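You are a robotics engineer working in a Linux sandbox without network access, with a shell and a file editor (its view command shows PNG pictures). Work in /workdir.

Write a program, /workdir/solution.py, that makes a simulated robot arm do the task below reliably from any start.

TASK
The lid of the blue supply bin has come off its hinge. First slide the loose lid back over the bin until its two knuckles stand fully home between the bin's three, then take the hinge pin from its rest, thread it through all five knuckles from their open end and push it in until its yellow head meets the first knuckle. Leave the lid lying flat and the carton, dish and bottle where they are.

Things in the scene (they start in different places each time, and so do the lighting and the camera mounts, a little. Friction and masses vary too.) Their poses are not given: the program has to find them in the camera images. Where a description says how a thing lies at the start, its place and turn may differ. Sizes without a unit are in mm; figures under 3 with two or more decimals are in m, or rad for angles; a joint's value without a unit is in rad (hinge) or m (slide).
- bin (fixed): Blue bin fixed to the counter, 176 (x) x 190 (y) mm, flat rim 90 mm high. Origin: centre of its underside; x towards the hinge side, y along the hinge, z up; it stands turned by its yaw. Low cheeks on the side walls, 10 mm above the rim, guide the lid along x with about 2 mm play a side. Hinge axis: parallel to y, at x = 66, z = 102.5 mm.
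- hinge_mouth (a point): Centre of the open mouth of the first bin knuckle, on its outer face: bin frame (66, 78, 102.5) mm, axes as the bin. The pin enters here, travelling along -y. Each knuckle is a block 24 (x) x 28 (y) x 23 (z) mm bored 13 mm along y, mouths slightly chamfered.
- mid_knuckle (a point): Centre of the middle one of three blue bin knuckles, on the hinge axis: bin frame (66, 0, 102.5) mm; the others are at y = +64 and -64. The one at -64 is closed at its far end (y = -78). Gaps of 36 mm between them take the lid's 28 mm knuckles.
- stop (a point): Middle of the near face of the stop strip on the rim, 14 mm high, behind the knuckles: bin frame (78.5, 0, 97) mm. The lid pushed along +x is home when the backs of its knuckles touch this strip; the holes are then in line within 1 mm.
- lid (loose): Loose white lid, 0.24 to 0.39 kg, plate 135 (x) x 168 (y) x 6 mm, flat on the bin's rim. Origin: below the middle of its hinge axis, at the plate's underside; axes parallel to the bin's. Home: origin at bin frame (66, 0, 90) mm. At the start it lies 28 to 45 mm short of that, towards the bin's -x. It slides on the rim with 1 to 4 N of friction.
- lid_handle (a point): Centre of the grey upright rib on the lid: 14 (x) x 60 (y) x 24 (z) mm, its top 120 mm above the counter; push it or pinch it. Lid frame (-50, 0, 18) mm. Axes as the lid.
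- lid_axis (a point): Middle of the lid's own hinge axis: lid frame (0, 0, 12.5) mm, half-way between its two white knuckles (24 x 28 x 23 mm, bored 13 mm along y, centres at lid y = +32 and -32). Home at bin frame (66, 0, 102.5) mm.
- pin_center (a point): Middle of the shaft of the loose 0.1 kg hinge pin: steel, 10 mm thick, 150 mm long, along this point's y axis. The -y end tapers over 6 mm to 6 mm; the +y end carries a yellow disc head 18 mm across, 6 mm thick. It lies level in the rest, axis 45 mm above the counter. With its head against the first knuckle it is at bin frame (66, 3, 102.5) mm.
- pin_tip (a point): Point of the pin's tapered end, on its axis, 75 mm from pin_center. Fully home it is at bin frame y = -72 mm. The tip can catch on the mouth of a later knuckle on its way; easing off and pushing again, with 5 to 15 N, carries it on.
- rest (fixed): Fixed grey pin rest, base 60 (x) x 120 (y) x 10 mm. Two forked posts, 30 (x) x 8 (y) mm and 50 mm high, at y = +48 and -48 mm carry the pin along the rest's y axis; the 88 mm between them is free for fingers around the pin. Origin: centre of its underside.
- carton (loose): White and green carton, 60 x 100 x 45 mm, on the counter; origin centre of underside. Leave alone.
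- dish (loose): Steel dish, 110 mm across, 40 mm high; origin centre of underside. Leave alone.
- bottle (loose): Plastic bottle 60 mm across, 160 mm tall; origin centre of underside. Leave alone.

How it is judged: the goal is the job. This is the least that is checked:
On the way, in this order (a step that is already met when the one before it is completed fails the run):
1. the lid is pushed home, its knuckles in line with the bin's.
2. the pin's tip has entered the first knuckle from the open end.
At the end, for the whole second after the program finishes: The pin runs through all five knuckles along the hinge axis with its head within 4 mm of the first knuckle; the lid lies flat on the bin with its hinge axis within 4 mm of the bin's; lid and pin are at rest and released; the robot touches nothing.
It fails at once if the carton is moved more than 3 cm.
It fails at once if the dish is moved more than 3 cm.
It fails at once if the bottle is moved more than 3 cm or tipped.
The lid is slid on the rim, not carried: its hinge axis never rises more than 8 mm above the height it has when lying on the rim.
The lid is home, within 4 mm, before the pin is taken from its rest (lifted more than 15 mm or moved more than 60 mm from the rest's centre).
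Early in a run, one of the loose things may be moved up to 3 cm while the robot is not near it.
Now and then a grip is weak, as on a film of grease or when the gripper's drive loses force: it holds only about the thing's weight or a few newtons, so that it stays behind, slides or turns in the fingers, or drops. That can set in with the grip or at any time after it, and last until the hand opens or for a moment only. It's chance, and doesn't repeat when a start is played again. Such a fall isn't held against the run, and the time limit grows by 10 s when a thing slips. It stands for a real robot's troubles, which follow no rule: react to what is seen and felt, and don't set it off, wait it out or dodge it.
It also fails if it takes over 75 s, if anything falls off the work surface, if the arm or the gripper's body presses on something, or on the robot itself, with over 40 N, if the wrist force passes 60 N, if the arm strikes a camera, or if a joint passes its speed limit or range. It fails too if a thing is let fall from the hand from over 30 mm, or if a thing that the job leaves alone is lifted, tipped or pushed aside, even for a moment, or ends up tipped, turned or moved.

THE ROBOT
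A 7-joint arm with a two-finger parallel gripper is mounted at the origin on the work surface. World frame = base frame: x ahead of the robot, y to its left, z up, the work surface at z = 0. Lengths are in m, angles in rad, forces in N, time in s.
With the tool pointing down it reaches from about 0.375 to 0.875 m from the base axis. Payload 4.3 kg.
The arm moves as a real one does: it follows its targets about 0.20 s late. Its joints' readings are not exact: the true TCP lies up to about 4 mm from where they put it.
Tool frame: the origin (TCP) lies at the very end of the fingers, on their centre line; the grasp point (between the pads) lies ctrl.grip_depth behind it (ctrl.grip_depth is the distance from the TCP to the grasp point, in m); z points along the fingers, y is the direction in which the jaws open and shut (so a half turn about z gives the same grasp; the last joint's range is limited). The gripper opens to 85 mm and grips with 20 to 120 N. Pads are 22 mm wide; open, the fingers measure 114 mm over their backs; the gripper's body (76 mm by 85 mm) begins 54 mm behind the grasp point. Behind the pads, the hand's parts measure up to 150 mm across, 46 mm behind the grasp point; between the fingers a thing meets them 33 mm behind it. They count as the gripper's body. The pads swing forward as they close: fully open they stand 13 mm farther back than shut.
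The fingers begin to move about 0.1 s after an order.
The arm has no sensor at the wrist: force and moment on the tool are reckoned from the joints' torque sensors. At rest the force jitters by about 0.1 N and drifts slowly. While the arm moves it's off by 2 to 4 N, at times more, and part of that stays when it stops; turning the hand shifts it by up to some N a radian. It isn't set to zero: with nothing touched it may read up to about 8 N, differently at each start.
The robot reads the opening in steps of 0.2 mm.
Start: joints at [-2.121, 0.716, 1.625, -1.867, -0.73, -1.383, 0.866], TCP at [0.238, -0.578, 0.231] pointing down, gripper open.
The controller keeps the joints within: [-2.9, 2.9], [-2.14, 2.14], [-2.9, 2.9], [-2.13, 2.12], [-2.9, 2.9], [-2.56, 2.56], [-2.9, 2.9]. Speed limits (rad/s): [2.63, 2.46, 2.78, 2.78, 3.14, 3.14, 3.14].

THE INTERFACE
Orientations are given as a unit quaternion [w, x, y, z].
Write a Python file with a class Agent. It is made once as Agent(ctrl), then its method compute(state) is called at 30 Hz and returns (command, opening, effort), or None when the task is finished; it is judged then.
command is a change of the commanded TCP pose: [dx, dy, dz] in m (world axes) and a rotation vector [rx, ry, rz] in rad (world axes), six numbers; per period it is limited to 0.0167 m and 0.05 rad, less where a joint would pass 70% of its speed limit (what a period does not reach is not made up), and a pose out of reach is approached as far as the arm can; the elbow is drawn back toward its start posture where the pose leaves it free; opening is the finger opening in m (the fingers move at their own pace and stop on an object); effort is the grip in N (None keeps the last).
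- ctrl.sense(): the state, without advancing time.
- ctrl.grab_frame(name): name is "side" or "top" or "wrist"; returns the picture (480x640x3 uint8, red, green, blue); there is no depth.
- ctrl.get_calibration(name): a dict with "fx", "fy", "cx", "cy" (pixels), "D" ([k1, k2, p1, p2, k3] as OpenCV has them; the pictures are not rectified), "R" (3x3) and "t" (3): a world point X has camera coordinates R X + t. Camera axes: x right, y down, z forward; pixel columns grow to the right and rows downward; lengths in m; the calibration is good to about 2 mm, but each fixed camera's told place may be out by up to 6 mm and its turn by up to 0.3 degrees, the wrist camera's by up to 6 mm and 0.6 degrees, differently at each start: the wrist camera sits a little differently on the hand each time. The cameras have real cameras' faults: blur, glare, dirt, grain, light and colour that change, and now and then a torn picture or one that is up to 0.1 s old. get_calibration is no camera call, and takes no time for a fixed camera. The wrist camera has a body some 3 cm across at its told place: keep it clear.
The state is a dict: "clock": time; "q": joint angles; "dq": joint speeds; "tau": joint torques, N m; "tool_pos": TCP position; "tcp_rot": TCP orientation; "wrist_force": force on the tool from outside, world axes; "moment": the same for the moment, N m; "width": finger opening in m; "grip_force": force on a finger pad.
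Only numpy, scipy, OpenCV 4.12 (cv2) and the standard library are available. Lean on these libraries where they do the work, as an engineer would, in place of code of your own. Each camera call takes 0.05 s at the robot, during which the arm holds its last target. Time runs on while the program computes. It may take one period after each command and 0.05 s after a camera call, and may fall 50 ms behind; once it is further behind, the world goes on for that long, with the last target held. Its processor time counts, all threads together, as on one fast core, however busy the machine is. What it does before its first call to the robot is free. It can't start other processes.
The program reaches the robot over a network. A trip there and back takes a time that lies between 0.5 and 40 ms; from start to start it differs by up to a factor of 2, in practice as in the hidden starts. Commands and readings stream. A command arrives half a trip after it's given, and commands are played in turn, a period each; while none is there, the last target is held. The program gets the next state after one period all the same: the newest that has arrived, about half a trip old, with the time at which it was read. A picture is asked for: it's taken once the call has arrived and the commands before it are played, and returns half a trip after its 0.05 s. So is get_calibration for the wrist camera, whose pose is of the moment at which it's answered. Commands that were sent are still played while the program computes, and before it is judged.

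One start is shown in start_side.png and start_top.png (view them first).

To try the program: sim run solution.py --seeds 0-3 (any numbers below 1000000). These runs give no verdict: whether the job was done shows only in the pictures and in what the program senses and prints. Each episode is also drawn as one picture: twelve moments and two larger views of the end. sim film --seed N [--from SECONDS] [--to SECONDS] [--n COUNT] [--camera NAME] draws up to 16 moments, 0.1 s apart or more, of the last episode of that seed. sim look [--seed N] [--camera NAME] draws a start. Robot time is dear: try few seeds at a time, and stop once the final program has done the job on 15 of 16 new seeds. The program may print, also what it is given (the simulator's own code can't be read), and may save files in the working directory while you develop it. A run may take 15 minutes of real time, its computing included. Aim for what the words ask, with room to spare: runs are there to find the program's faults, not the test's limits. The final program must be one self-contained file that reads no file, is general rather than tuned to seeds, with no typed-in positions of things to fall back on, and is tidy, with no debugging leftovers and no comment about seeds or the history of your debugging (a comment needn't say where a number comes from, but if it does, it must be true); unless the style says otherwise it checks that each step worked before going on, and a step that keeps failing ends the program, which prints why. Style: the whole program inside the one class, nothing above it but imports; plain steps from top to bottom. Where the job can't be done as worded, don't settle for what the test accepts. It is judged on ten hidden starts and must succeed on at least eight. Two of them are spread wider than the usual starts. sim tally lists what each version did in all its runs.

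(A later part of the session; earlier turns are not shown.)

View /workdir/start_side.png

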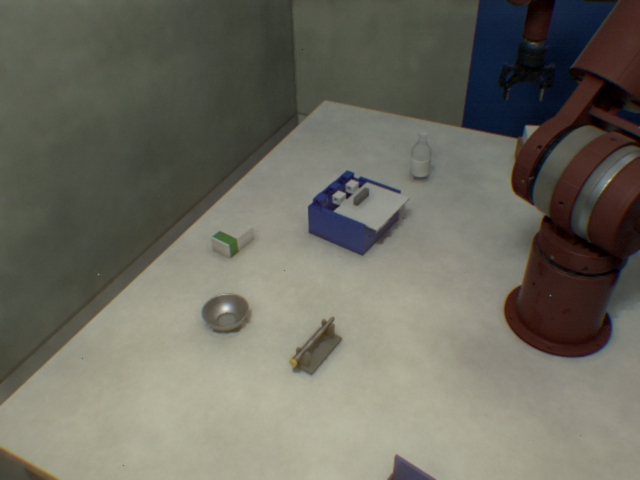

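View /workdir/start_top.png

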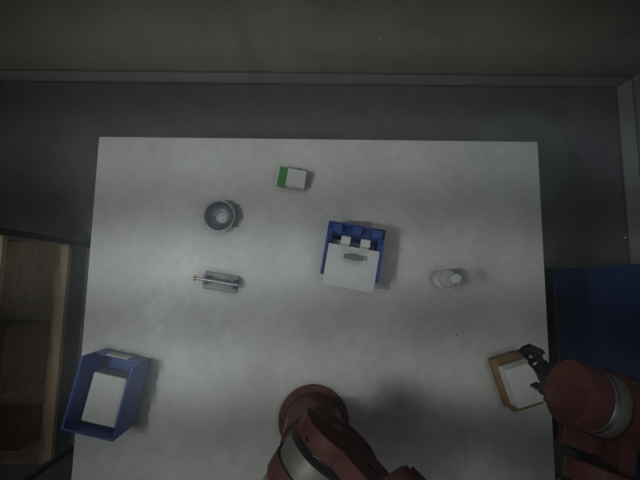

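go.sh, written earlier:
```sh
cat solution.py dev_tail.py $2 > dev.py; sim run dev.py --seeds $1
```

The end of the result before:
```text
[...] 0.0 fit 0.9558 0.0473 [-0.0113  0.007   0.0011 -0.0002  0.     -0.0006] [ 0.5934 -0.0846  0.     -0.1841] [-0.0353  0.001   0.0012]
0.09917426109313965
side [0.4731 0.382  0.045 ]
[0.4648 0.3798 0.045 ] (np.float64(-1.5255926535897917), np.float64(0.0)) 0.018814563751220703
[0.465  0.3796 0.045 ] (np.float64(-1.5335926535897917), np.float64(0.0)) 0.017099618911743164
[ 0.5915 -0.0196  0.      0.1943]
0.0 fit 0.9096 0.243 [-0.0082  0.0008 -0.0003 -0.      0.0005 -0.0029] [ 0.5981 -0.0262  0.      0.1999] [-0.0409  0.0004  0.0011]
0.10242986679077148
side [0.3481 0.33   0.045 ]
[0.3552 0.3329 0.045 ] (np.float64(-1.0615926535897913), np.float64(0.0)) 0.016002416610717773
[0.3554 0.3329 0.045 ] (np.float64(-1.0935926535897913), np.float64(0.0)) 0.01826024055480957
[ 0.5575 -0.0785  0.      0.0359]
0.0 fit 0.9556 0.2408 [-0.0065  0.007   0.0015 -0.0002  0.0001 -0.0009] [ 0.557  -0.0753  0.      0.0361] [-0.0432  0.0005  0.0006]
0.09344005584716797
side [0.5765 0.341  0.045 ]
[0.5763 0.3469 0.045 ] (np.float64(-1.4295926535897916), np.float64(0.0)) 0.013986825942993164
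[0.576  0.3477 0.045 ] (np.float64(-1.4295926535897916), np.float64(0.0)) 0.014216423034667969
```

```bash
cd /workdir; sh go.sh 1-2
```

```text
seed 1: stopped at 11.08 s: the force at the wrist passed 60 N (11.08 s, 0.12 s of it while the program computed)
  peaks (forces smoothed over 0.04 s; joint_speed as a share of its limit): {'wrist_N': 60.87, 'joint_speed': 0.67}
  printed:
    3.6 fit 0.8711 0.2347 [-0.0031 -0.0044 -0.0014  0.0001  0.0001  0.0002] [ 0.5904 -0.0244  0.      0.2047] [-0.0402  0.0005 -0.0007]
    9.3 lid stop [0.0005 0.0006 0.1058]
seed 2: stopped at 10.72 s: the force at the wrist passed 60 N (10.72 s, 0.12 s of it while the program computed)
  peaks (forces smoothed over 0.04 s; joint_speed as a share of its limit): {'wrist_N': 65.45, 'joint_speed': 0.62}
  printed:
    3.4 fit 0.9677 0.2247 [ 0.0003 -0.002  -0.0006  0.     -0.0006  0.0021] [ 0.5875 -0.0864  0.     -0.1791] [-0.0348  0.0008  0.0001]
    9.0 lid stop [0.0038 0.0001 0.1057]
    10.7 lid touch -0.0007
seed 1 drawn, picture: /workdir/pics/film_6_1.png
seed 2 drawn, picture: /workdir/pics/film_6_2.png
2 run
```

```bash
cd /workdir; python3 - <<'E'
s=open('solution.py').read()
s=s.replace('''            if -load @ direction > limit:
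                return True
''','''            if -load @ direction > limit:
                self.contact = np.array(self.state["tool_pos"])
                ahead = (self.pose[:3] - self.contact) @ direction
                yield self.step_to(self.pose - np.r_[direction * (ahead + 0.001), 0, 0])
                return True
''')
s=s.replace("0.018, speed=0.012, limit=5","0.018, speed=0.006, limit=4").replace("speed=0.012, limit=11","speed=0.008, limit=10")
s=s.replace('''self.bin[2] = self.state["tool_pos"][2] - self.LID_TOP_Z''','''self.bin[2] = self.contact[2] - self.LID_TOP_Z''')
s=s.replace("speed=0.022, limit=10","speed=0.012, limit=8").replace("speed=0.035, limit=12","speed=0.02, limit=10").replace("speed=0.014, limit=12","speed=0.008, limit=10")
open('solution.py','w').write(s)
E
cat > dev_tail.py <<'E'

import pickle, time, traceback, sys
Base=Agent
class Agent(Base):
    def __init__(s,c):
        super().__init__(c); fn=f"d/r_{time.time_ns()}.pkl"; print(fn); s.f=open(fn,'wb'); np.set_printoptions(suppress=True,linewidth=200)
    def note(self, *a):
        print(f"{self.state['clock']:.1f}", *[np.round(x, 4) if not isinstance(x, str) else x for x in a])
    def look(s,n):
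        v=super().look(n)
        pickle.dump(('f',(sys._getframe(1).f_code.co_name,n,v['image'].astype('u1'),{k:v[k] for k in v if k!='image'},dict(s.state),s.mount.copy(),s.bin.copy())),s.f); return v
    def compute(s,st):
        try: r=super().compute(st)
        except Exception: print(traceback.format_exc()); r=None
        pickle.dump(('l',dict(st,pc=s.pose.copy(),bin=s.bin.copy())),s.f)
        if r is None: s.look('wrist')
        s.f.flush()
        return r
E
cat > ld.py <<'E'
import pickle,glob
def load(key):
    fn=[f for f in sorted(glob.glob('d/r_*')) if key in f][-1]; f=open(fn,'rb');fr=[];log=[]
    while True:
        try: k,v=pickle.load(f)
        except Exception: break
        (fr if k=='f' else log).append(v)
    return fr,log
E
sed -i 's/^fr,log=.*/from ld import load\nfr,log=load(sys.argv[1])/' show.py
cat > tr.py <<'E'
import sys,numpy as np
from ld import load
from plot import plot
from scipy.spatial.transform import Rotation as R
fr,log=load(sys.argv[1]);b=log[-1]['bin'];log=[l for l in log if float(sys.argv[2])<=l['clock']<=float(sys.argv[3])]
t=[l['clock'] for l in log];g=lambda k:np.array([l[k] for l in log]);B=R.from_euler('z',-b[3])
P=B.apply(g('tool_pos')-b[:3])*1e3;C=B.apply(g('pc')[:,:3]-b[:3])*1e3
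plot([(n,t,np.c_[P[:,i],C[:,i]]) for i,n in enumerate('xyz')]+[('F',t,B.apply(g('wrist_force'))),('w,gripF/10',t,np.c_[g('width')*1e3,g('grip_force')/10])])
E
sh go.sh 2
```

```text
seed 2: ran (48.02 s, 0.55 s of it while the program computed)
  peaks (forces smoothed over 0.04 s; joint_speed as a share of its limit): {'wrist_N': 46.43, 'joint_speed': 0.62}
  printed:
    d/r_1799214778012056762.pkl
    3.4 fit 0.9677 0.2247 [ 0.0003 -0.002  -0.0006  0.     -0.0006  0.0021] [ 0.5875 -0.0864  0.     -0.1791] [-0.0348  0.0008  0.0001]
    9.6 lid stop [0.0038 0.0004 0.1058]
    12.1 lid touch -0.0007
    15.8 fit 0.9826 0.2421 [-0.0002  0.0116  0.0017 -0.0025  0.0038  0.0023] [ 0.5922 -0.0855 -0.0007 -0.1818] [0.0001 0.0002 0.0002]
    20.6 pin [0.4645 0.3775 0.0487] [0.4652 0.3791 0.0443] [-1.5356 -0.2   ] -1.5676
    24.8 grip 0.0009 0.0069 77.3131
    29.1 fit 0.7801 0.1596 [-0.0002  0.0116  0.0017 -0.0025  0.0038  0.0023] [ 0.5912 -0.0856 -0.0007 -0.1816] [ 0.    -0.     0.005]
    38.9 in [0.0661 0.0976 0.0948] [0.8258 0.9318 0.3796]
    Stopped: the pin is nowhere to be seen
seed 2 drawn, picture: /workdir/pics/film_7_2.png
1 run
```

```bash
cd /workdir; python3 tr.py 6762 6 13.5; cp m.png m2.png; python3 show.py 6762
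```

View /workdir/m2.png

View /workdir/m.png

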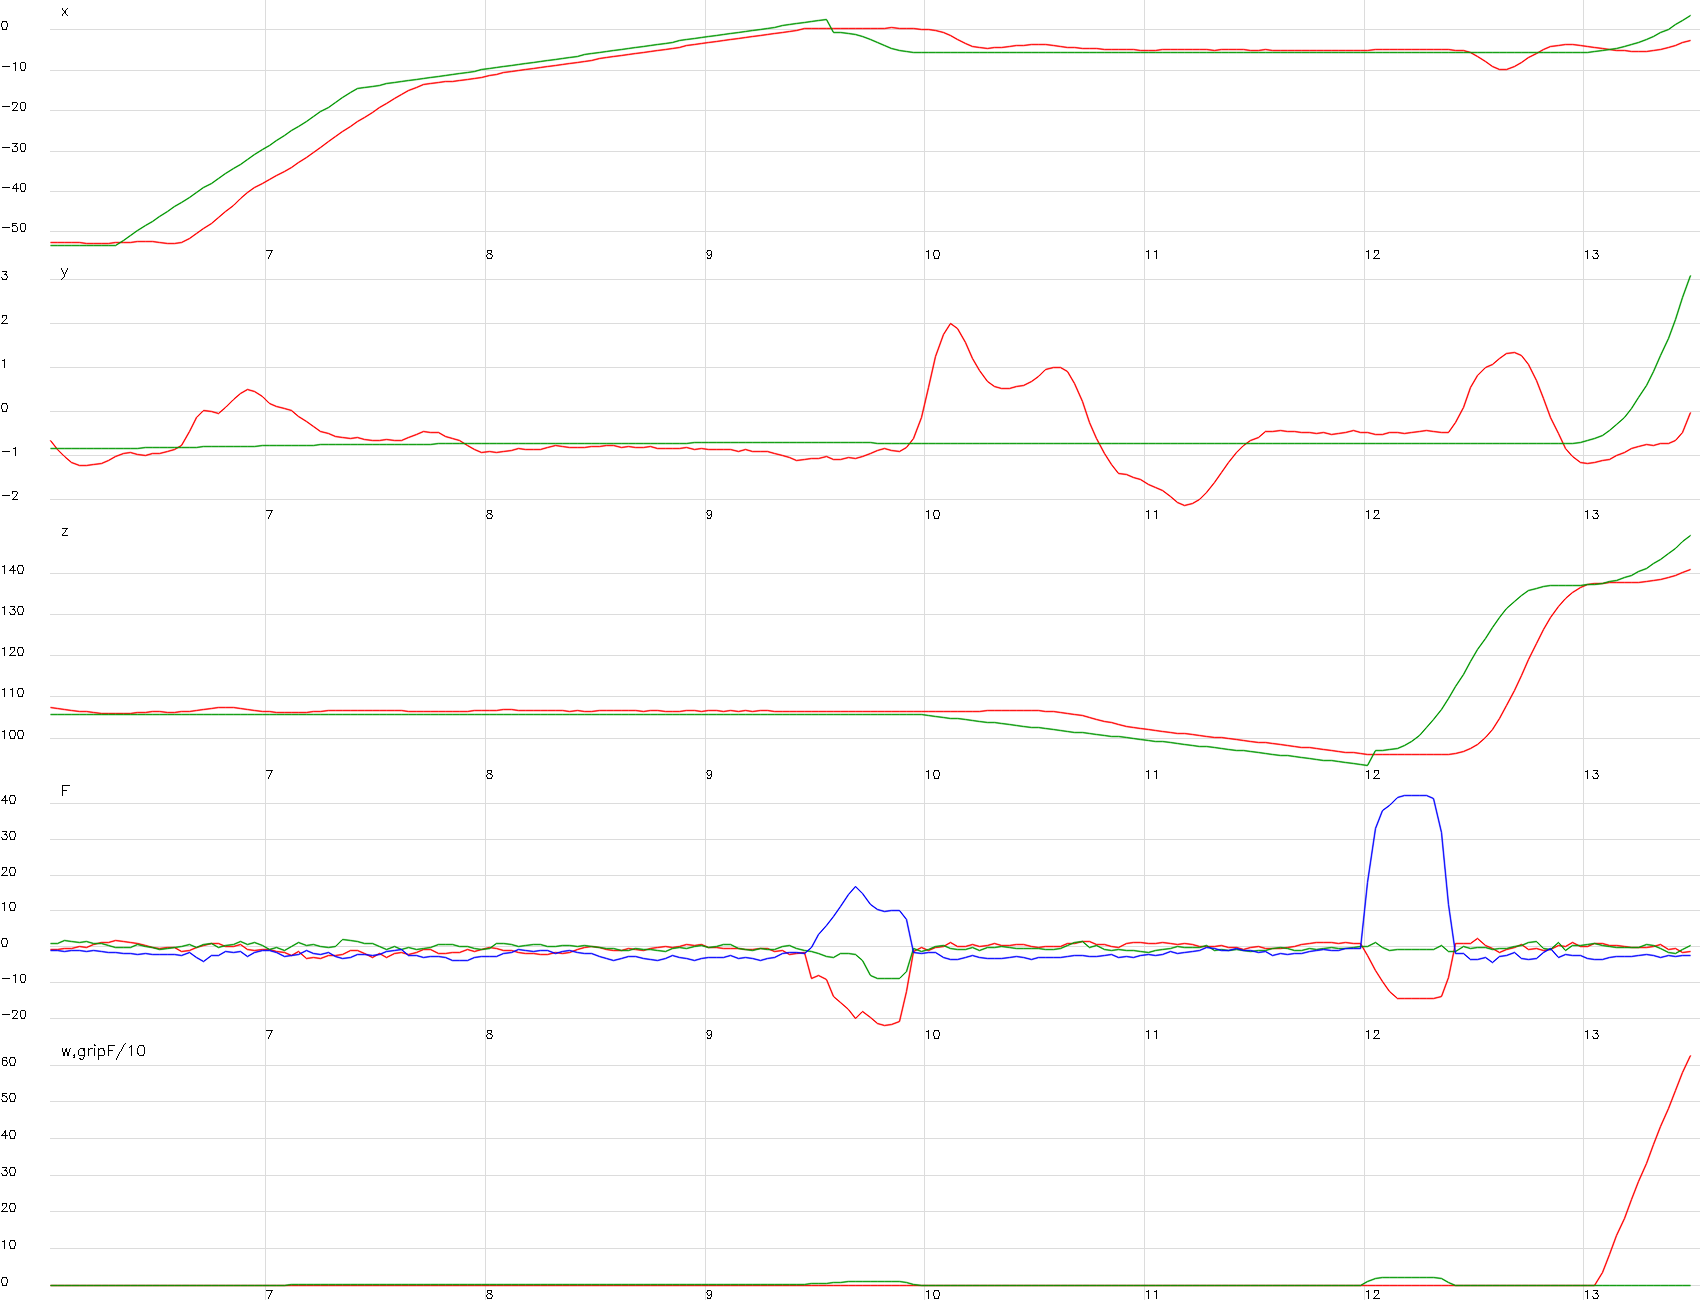

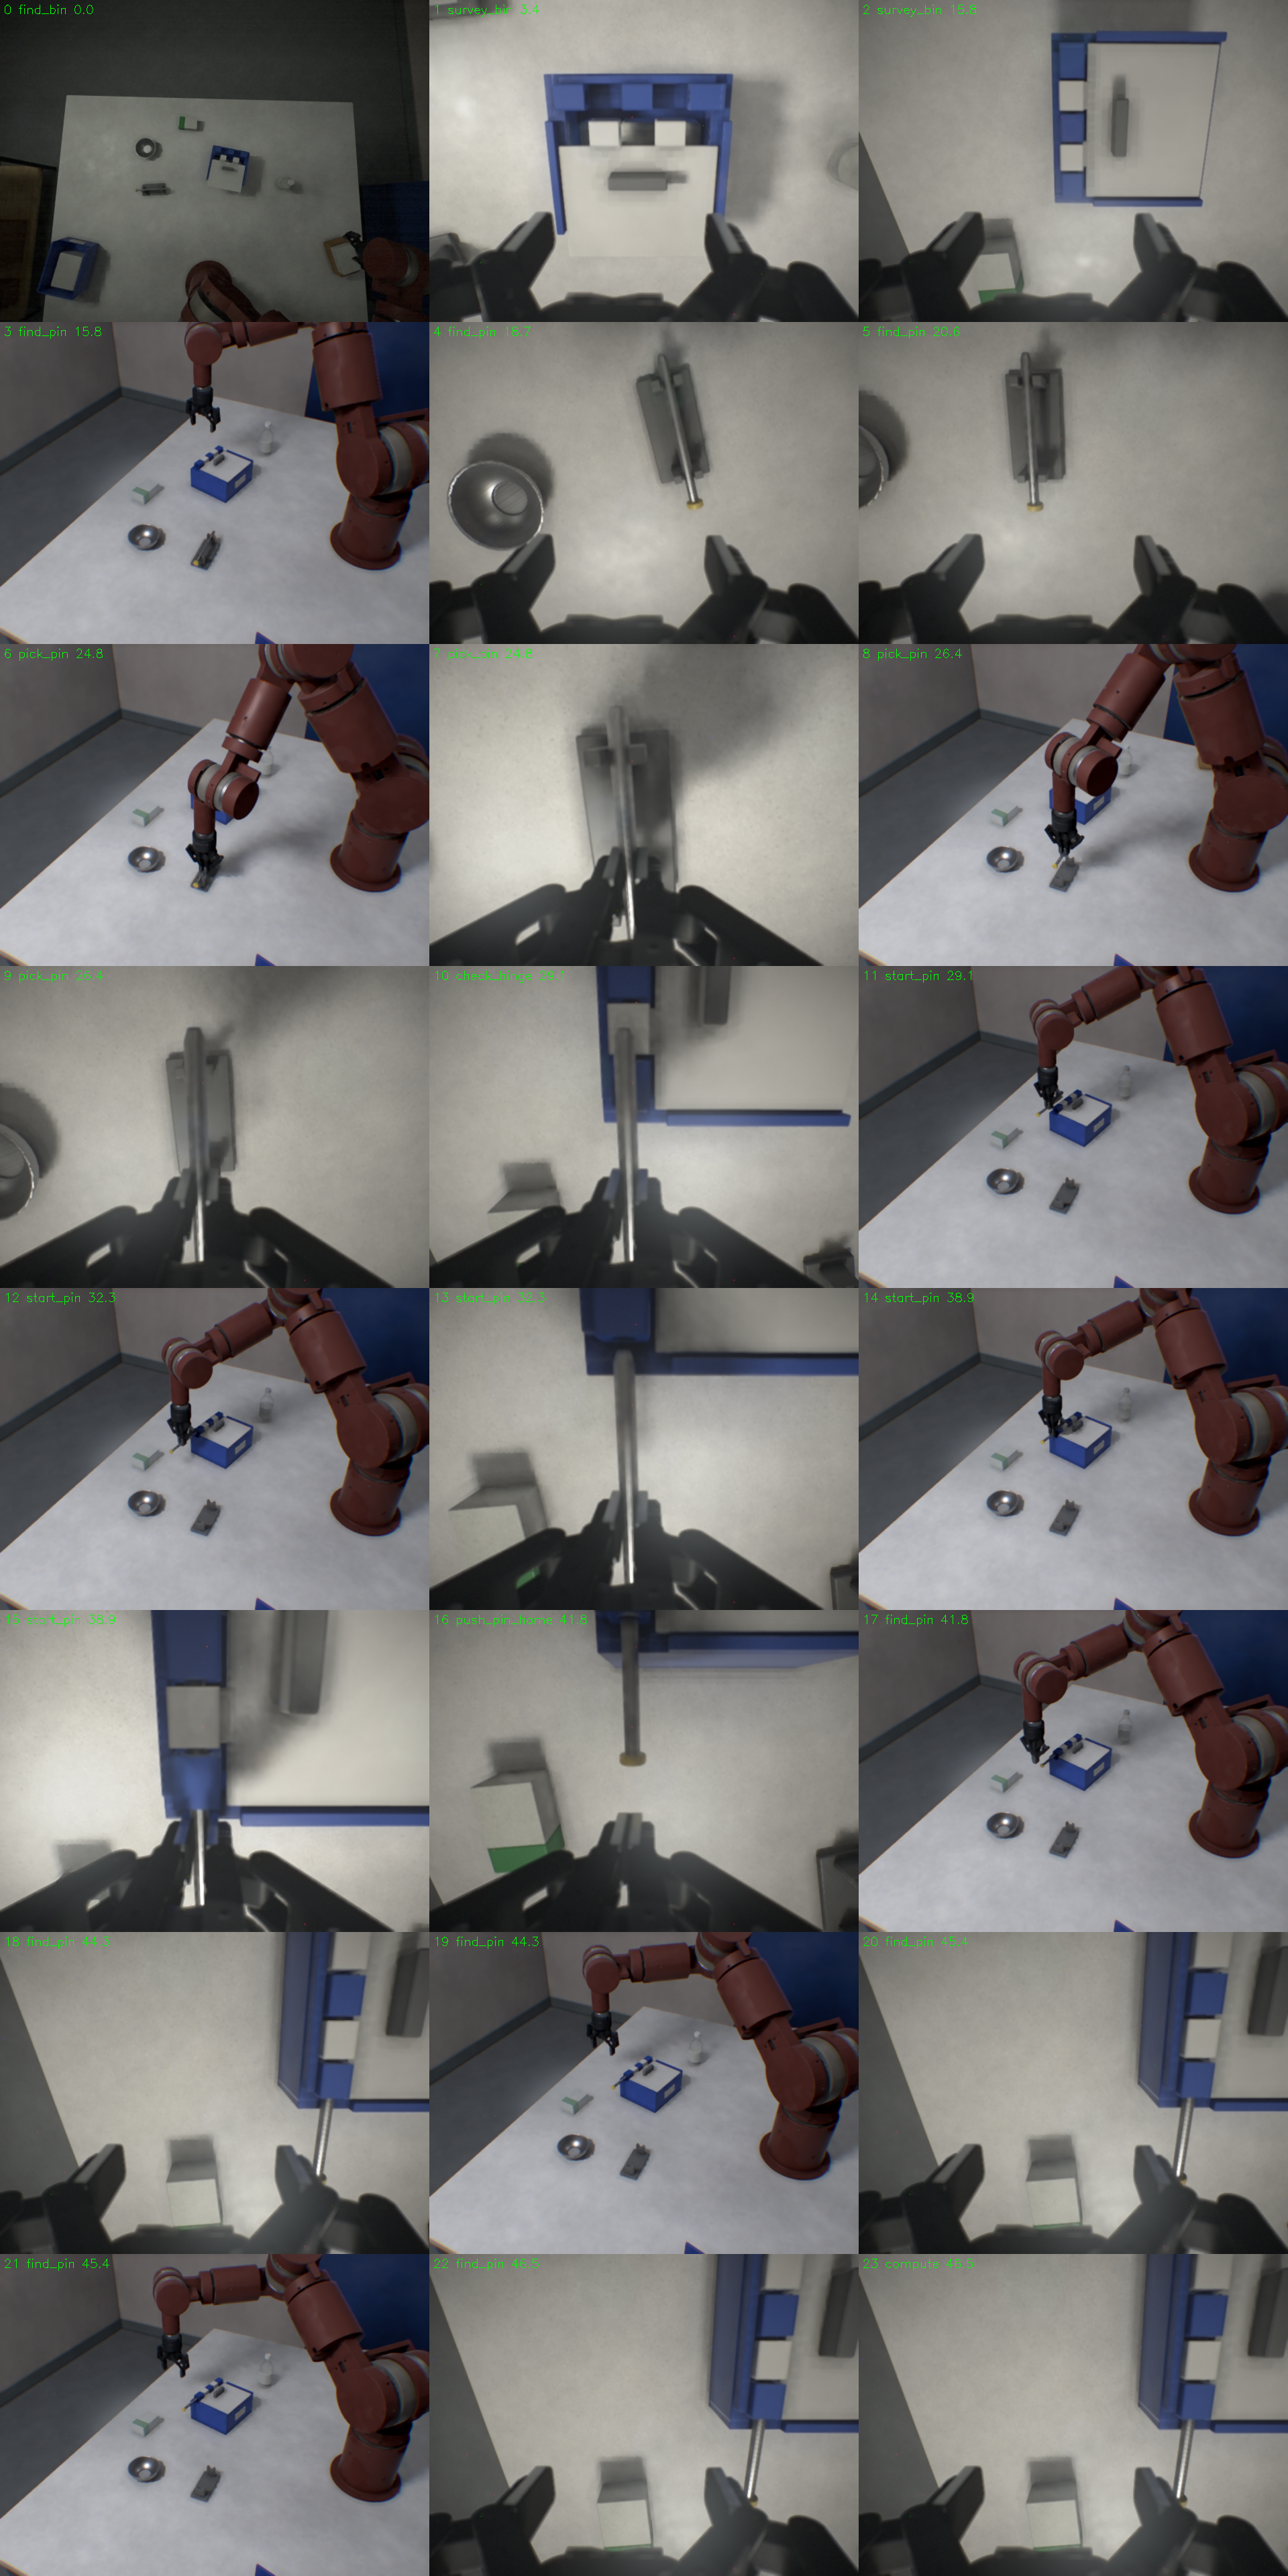

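```bash
cd /workdir; python3 tr.py 6762 30.5 40.5; cp m.png m2.png; python3 tr.py 6762 22 26; python3 - <<'E'
from ld import load
import numpy as np,cv2
fr,log=load('6762')
for i,(u,v) in ((16,(303,222)),(5,(264,275)),(12,(256,243))):
    im=fr[i][2];print(im[v-2:v+3,u-2:u+3].mean((0,1)),np.median(im.reshape(-1,3),0))
cv2.imwrite('m3.png',np.hstack([cv2.resize(fr[i][2][:,170:430,::-1],None,fx=2,fy=2) for i in (7,10,13,15)]))
E
```

View /workdir/m2.png

View /workdir/m.png

View /workdir/m3.png

```text
[94.04 85.84 65.16] [138. 136. 129.]
[133.88 123.04  88.76] [134. 131. 124.]
[133.12 123.84  86.4 ] [100.  96.  97.]
```

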